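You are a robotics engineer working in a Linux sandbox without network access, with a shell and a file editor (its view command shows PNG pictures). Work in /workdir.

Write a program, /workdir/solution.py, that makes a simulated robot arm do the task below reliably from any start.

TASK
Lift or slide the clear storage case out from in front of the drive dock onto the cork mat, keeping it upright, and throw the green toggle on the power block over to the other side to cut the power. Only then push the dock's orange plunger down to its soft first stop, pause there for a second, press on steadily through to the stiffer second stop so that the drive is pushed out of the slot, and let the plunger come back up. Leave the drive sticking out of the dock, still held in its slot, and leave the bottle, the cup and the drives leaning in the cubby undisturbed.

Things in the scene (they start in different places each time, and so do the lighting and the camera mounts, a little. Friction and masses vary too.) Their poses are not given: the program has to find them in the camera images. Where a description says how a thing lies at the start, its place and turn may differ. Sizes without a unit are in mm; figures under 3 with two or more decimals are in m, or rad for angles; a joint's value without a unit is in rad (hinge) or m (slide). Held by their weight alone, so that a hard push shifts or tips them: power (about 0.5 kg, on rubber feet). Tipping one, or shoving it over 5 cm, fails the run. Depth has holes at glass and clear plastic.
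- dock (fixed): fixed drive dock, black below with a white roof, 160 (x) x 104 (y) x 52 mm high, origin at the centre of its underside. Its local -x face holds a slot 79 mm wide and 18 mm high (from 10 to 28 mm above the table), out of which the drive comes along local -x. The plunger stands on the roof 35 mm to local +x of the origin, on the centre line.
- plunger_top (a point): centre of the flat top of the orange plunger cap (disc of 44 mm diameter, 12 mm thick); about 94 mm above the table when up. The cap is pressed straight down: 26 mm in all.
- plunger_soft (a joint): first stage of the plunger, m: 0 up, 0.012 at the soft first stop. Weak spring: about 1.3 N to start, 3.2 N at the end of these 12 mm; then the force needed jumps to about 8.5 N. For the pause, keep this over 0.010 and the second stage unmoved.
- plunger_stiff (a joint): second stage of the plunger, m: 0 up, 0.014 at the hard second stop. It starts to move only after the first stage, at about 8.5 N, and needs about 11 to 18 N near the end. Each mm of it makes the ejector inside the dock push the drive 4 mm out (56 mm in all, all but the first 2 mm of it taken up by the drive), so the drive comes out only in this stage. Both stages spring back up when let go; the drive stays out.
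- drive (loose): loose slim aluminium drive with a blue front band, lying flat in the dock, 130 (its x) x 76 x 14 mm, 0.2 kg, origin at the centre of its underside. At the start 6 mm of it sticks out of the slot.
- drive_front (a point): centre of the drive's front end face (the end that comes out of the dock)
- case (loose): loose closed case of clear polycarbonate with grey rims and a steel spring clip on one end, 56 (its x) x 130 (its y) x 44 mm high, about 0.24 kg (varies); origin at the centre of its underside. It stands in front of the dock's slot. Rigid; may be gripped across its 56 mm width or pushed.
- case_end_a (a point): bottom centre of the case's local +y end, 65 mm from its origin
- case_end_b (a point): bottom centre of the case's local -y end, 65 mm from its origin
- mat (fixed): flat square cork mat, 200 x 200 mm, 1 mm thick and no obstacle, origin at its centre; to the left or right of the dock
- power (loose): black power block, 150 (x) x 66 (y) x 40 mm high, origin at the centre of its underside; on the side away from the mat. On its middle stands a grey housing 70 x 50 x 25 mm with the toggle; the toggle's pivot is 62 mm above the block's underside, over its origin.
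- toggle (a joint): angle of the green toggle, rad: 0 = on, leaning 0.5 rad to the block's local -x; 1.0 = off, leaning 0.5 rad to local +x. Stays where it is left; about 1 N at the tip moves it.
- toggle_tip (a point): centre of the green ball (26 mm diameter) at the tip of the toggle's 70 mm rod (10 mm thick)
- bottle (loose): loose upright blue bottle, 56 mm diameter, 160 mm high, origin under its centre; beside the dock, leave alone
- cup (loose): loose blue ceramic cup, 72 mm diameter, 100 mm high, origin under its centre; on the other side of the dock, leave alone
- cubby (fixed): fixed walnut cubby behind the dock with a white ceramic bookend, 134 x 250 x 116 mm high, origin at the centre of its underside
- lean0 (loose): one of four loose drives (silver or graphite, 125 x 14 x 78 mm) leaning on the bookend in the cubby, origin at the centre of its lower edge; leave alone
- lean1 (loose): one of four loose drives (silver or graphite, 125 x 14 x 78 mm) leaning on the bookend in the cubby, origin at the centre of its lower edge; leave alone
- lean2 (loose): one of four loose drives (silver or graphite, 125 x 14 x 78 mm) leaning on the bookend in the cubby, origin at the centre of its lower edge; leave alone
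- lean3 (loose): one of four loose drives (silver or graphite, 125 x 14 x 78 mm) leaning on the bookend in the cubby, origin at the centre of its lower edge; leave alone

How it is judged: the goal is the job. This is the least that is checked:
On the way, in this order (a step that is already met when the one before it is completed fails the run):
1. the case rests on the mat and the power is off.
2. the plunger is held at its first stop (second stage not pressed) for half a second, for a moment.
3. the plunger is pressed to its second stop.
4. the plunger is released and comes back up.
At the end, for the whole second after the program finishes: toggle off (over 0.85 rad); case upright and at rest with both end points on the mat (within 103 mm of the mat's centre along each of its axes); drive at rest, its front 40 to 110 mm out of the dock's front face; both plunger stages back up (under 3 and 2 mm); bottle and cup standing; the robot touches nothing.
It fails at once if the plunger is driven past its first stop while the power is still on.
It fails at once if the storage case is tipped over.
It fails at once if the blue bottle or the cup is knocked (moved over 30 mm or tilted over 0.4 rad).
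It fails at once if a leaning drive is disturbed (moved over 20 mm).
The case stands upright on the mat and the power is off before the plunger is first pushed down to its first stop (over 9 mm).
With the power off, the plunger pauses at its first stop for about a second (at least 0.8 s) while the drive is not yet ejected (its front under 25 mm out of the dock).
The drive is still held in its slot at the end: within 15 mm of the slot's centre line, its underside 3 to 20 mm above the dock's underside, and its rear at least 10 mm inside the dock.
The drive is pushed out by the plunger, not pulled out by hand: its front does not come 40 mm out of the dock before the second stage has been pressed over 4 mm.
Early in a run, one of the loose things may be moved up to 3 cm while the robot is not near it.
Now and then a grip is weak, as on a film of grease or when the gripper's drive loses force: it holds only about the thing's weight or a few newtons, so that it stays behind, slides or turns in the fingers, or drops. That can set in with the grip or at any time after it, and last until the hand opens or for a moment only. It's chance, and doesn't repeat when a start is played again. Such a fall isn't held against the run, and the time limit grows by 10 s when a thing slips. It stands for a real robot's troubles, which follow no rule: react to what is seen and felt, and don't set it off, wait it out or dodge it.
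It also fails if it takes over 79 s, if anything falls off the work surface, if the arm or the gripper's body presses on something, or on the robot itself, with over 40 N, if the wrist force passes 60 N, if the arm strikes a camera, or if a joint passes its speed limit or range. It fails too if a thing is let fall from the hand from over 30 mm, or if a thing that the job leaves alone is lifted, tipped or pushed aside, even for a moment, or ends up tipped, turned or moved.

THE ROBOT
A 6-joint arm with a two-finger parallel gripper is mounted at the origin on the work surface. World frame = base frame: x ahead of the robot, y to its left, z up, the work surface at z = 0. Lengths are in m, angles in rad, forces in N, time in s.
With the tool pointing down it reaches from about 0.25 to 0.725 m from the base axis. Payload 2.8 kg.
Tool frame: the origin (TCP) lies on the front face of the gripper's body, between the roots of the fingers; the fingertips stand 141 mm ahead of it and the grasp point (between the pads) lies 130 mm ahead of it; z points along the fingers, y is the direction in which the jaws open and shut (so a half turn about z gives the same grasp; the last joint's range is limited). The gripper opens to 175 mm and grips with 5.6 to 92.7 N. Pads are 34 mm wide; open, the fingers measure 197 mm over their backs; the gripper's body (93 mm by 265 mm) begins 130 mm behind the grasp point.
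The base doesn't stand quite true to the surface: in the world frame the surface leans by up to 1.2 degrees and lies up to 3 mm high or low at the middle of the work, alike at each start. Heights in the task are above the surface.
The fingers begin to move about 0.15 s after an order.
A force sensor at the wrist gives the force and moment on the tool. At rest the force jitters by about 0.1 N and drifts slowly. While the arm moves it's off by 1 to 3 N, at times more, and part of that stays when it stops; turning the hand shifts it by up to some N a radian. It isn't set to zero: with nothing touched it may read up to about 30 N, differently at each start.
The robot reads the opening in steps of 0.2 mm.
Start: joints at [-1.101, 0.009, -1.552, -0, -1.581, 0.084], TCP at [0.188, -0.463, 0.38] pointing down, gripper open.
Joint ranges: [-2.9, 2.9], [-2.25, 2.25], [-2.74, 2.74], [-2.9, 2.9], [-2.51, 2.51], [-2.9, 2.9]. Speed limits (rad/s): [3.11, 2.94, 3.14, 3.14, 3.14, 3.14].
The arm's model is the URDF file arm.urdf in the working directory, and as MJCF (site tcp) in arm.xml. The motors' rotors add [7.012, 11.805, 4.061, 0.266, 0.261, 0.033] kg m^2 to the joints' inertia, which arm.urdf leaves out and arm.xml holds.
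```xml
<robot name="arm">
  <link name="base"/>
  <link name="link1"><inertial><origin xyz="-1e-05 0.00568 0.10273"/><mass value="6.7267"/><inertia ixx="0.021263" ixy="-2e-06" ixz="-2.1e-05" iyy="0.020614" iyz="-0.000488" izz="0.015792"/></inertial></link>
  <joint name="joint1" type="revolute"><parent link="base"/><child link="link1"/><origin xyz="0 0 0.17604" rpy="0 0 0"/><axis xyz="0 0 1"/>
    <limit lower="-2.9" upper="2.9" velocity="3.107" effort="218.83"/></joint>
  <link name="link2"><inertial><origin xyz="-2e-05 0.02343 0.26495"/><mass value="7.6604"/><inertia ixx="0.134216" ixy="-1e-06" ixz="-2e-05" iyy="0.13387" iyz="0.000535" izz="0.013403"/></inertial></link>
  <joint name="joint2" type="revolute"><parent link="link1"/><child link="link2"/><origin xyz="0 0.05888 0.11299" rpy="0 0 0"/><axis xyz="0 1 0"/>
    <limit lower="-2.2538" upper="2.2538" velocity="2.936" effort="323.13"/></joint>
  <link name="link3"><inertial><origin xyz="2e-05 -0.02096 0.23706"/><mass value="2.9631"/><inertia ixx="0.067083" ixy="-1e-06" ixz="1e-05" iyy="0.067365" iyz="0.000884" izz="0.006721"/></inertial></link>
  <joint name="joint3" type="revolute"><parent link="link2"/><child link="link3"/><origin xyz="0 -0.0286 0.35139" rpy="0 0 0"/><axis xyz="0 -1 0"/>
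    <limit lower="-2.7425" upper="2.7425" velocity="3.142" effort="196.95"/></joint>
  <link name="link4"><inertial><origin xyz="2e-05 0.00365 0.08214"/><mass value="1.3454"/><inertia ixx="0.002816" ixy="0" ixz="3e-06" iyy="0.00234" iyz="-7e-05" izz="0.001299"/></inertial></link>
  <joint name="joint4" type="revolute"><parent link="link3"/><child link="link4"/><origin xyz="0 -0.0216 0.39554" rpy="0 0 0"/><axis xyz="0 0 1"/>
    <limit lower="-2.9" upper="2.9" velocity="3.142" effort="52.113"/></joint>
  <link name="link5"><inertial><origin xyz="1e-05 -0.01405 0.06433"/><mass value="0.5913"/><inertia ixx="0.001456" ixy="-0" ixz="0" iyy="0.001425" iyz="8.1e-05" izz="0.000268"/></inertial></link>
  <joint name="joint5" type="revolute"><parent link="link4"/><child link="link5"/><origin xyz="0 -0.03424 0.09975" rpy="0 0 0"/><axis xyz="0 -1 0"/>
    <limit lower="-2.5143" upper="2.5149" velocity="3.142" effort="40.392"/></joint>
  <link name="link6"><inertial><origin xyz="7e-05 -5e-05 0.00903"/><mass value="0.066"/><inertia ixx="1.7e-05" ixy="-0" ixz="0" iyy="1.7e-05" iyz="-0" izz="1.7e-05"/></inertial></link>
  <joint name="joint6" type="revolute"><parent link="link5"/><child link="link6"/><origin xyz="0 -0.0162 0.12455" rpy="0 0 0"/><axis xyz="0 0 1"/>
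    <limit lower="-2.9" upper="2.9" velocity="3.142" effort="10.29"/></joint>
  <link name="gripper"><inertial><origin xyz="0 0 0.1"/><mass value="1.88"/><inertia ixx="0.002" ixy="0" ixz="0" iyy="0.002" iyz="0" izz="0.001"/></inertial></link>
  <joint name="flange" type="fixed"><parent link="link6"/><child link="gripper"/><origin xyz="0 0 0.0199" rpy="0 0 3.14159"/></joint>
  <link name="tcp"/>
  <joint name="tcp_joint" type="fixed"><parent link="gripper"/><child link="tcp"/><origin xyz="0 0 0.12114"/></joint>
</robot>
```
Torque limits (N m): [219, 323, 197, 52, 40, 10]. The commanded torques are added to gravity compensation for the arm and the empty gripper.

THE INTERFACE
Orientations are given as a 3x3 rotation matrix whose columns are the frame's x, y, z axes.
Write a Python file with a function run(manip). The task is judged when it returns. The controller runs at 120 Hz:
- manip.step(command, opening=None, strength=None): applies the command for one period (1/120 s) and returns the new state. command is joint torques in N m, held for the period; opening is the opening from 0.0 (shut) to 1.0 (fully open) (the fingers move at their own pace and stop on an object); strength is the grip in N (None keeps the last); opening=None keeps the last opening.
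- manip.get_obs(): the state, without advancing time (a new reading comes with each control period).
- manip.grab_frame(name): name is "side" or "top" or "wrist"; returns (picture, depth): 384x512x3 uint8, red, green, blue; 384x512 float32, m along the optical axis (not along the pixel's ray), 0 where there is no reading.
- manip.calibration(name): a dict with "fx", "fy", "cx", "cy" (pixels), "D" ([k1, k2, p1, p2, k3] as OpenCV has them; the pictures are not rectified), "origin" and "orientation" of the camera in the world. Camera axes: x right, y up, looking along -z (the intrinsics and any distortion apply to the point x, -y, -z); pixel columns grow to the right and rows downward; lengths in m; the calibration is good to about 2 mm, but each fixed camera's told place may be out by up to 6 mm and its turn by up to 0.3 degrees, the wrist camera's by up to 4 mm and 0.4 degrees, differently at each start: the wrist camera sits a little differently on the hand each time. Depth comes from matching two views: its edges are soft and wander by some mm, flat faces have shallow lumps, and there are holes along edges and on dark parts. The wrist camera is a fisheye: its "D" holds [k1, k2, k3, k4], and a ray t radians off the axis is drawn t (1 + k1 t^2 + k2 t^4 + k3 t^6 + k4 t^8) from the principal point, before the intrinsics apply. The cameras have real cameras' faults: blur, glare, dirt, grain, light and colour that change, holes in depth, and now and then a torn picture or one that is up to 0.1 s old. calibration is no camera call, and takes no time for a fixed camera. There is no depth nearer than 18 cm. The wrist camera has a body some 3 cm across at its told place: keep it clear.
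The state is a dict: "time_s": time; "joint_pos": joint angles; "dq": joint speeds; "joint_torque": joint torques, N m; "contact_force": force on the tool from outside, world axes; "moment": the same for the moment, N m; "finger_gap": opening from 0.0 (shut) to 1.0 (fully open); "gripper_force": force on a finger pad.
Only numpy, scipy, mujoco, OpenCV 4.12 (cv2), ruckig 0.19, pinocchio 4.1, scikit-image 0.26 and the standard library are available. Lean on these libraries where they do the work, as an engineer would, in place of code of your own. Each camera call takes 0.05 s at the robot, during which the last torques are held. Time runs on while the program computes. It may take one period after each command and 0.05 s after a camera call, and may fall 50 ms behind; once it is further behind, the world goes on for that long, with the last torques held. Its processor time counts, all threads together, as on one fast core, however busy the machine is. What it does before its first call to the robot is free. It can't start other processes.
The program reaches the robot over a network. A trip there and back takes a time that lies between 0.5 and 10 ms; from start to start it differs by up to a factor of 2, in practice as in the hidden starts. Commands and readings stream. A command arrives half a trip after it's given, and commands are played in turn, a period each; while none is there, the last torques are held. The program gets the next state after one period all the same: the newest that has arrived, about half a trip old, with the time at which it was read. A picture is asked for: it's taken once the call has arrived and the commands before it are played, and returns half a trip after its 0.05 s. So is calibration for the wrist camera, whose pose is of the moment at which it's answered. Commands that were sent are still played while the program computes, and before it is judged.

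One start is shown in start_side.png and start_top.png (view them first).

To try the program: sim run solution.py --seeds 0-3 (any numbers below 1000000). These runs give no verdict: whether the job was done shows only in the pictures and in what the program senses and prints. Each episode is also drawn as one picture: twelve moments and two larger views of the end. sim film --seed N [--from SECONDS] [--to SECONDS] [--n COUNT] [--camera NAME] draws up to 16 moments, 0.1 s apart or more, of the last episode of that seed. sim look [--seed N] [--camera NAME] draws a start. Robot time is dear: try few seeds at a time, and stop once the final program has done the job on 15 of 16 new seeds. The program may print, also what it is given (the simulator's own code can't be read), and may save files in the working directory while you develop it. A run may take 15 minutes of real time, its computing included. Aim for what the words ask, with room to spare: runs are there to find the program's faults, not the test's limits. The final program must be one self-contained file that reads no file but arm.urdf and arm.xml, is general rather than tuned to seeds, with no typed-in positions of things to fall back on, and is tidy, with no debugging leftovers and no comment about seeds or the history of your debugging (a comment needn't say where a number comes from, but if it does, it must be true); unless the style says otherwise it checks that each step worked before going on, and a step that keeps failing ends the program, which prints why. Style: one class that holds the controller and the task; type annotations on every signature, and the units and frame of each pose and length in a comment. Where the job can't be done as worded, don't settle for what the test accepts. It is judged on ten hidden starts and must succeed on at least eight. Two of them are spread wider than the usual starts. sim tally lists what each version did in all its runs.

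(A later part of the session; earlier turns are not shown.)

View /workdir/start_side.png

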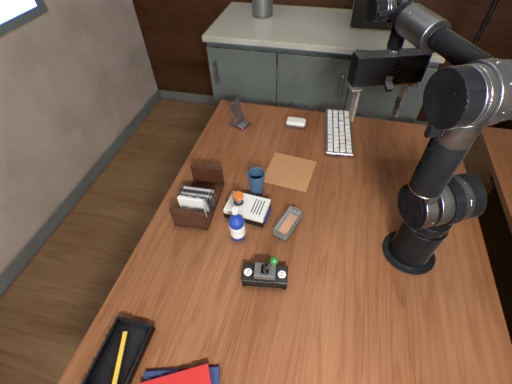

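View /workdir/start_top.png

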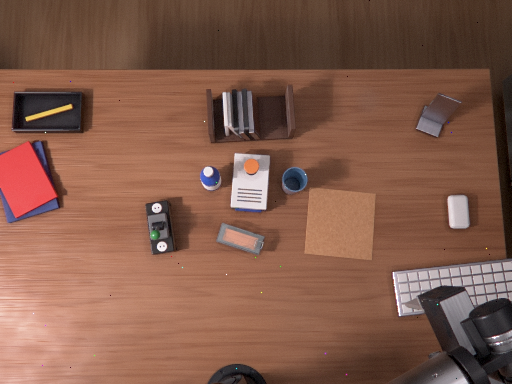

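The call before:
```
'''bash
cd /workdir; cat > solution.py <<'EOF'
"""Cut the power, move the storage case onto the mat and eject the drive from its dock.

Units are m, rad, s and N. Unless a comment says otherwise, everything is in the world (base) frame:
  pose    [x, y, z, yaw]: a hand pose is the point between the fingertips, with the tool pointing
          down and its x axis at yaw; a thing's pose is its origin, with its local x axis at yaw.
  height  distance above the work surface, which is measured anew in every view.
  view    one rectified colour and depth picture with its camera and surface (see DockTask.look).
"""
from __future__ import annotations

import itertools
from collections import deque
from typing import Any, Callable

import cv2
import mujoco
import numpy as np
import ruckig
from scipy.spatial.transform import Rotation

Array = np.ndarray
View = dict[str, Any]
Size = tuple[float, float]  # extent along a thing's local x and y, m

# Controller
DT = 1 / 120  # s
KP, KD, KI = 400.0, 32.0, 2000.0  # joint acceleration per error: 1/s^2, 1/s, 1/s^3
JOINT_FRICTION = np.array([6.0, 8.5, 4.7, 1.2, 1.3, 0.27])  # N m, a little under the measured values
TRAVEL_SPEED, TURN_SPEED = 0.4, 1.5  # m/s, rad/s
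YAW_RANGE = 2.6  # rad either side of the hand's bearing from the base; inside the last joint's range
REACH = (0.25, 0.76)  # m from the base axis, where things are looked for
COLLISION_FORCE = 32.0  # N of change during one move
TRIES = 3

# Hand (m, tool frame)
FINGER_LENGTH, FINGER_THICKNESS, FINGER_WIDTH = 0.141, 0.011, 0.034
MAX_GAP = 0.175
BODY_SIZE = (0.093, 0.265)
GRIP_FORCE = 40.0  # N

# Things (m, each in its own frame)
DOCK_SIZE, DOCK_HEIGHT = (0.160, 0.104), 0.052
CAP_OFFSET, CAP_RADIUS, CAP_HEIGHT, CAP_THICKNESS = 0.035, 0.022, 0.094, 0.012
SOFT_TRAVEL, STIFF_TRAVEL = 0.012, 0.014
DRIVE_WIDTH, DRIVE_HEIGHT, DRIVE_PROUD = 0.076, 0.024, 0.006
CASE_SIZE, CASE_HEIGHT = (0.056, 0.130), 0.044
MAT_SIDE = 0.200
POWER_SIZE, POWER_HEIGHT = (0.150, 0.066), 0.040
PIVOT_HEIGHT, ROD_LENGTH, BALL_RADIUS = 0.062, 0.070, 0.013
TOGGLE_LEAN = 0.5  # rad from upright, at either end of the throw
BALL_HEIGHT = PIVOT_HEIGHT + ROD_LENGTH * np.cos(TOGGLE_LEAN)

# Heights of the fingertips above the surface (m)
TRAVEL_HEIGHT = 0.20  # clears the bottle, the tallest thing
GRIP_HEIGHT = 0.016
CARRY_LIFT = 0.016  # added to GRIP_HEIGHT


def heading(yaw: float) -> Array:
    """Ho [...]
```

View /workdir/m.png

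```text
0.04077675125815652
  0.0 s  survey: mat score 3.05
0.825153112411499 [ 0.6168 -0.0152  0.0015 -0.2618] [ 0.6503 -0.0251  0.001   0.    ] [ 0.4395 -0.2335  0.0035  0.3796] [ 0.4641  0.0477  0.0039 -0.6545] [0.4421 0.3172 0.005  0.0611] 1532
(array([ 0.6103, -0.0166, -0.004 , -0.3011]), array([ 0.6474, -0.0273, -0.0047,  0.    ])) [ 0.4595  0.045  -0.0009 -0.6414] 0.009000000000000001 0.08382058143615723
(array([ 0.6102, -0.0166, -0.004 , -0.288 ]), array([ 0.6476, -0.0275, -0.0048,  0.    ])) [ 0.4595  0.045  -0.0009 -0.6414] 0.009000000000000001 0.08162713050842285
[ 0.463   0.0461 -0.0005 -0.6021]
(array([0.4371, 0.3172, 0.0004, 0.0611]), 1.9384369850158691) 0.06315112113952637
(array([0.4641, 0.0477, 0.0199, 0.9163]), (0.13, 0.056), 0.088) (array([0.4448, 0.0529, 0.0199, 0.9163]), array([0.4421, 0.3172, 0.021 , 0.9163])) 0.1328563690185547
0 [ 0.5662  0.0275  0.0024 -0.829 ] 2.36
1 [ 0.4458  0.2953  0.0049 -1.3352] 3.51
2 [ 0.6303 -0.0707  0.0012 -0.1309] 2.43
3 [ 0.5762 -0.114   0.0019 -1.4224] 2.08
4 [ 0.6276  0.1183  0.0017 -0.4625] 2.31
5 [ 0.4586  0.3193  0.0047 -1.4748] 2.94
6 [ 0.4622 -0.3207  0.0029 -1.4748] 2.55
7 [ 0.4575  0.2896  0.0047 -0.2705] 2.22
8 [ 0.4598  0.315   0.0047 -0.2705] 3.18
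9 [ 0.4764  0.3181  0.0045 -1.3526] 2.97
10 [ 0.5276  0.2995  0.0037 -0.0262] 3.01
11 [ 0.4738 -0.3392  0.0027 -0.096 ] 2.27
12 [ 0.5053  0.3249  0.0041 -0.2356] 3.2
13 [ 0.5144 -0.334   0.0022 -1.4748] 2.54
14 [0.5275 0.3095 0.0037 0.0611] 2.84
15 [0.5181 0.2792 0.0038 0.0611] 2.24
16 [ 0.4412  0.2808  0.0049 -0.1833] 2.2
17 [ 0.4834  0.2889  0.0043 -1.3875] 3.05
18 [ 0.5773 -0.0465  0.002  -0.1309] 2.15
19 [ 0.759   0.0346 -0.0004 -0.0262] 2.84
20 [ 0.489   0.3183  0.0043 -1.4748] 2.51
21 [ 0.7361  0.1749  0.0003 -0.0087] 2.6
22 [ 0.4622 -0.3207  0.0029 -1.4748] 3.21
23 [ 0.5065  0.2996  0.004  -1.3701] 2.62
24 [ 0.6181 -0.1033  0.0013  0.0087] 2.49
25 [ 0.5549 -0.0032  0.0025 -1.1257] 2.18
26 [ 0.4463 -0.3062  0.0032 -1.3701] 2.91
27 [ 0.5259  0.2677  0.0036 -1.4573] 3.16
28 [ 0.4655 -0.3288  0.0029 -0.2182] 3.01
29 [ 0.449   0.2777  0.0048 -1.4399] 2.45
30 [ 0.4383 -0.3031  0.0033 -0.0087] 2.69
31 [ 0.483  -0.2919  0.0027  0.0611] 2.62
```

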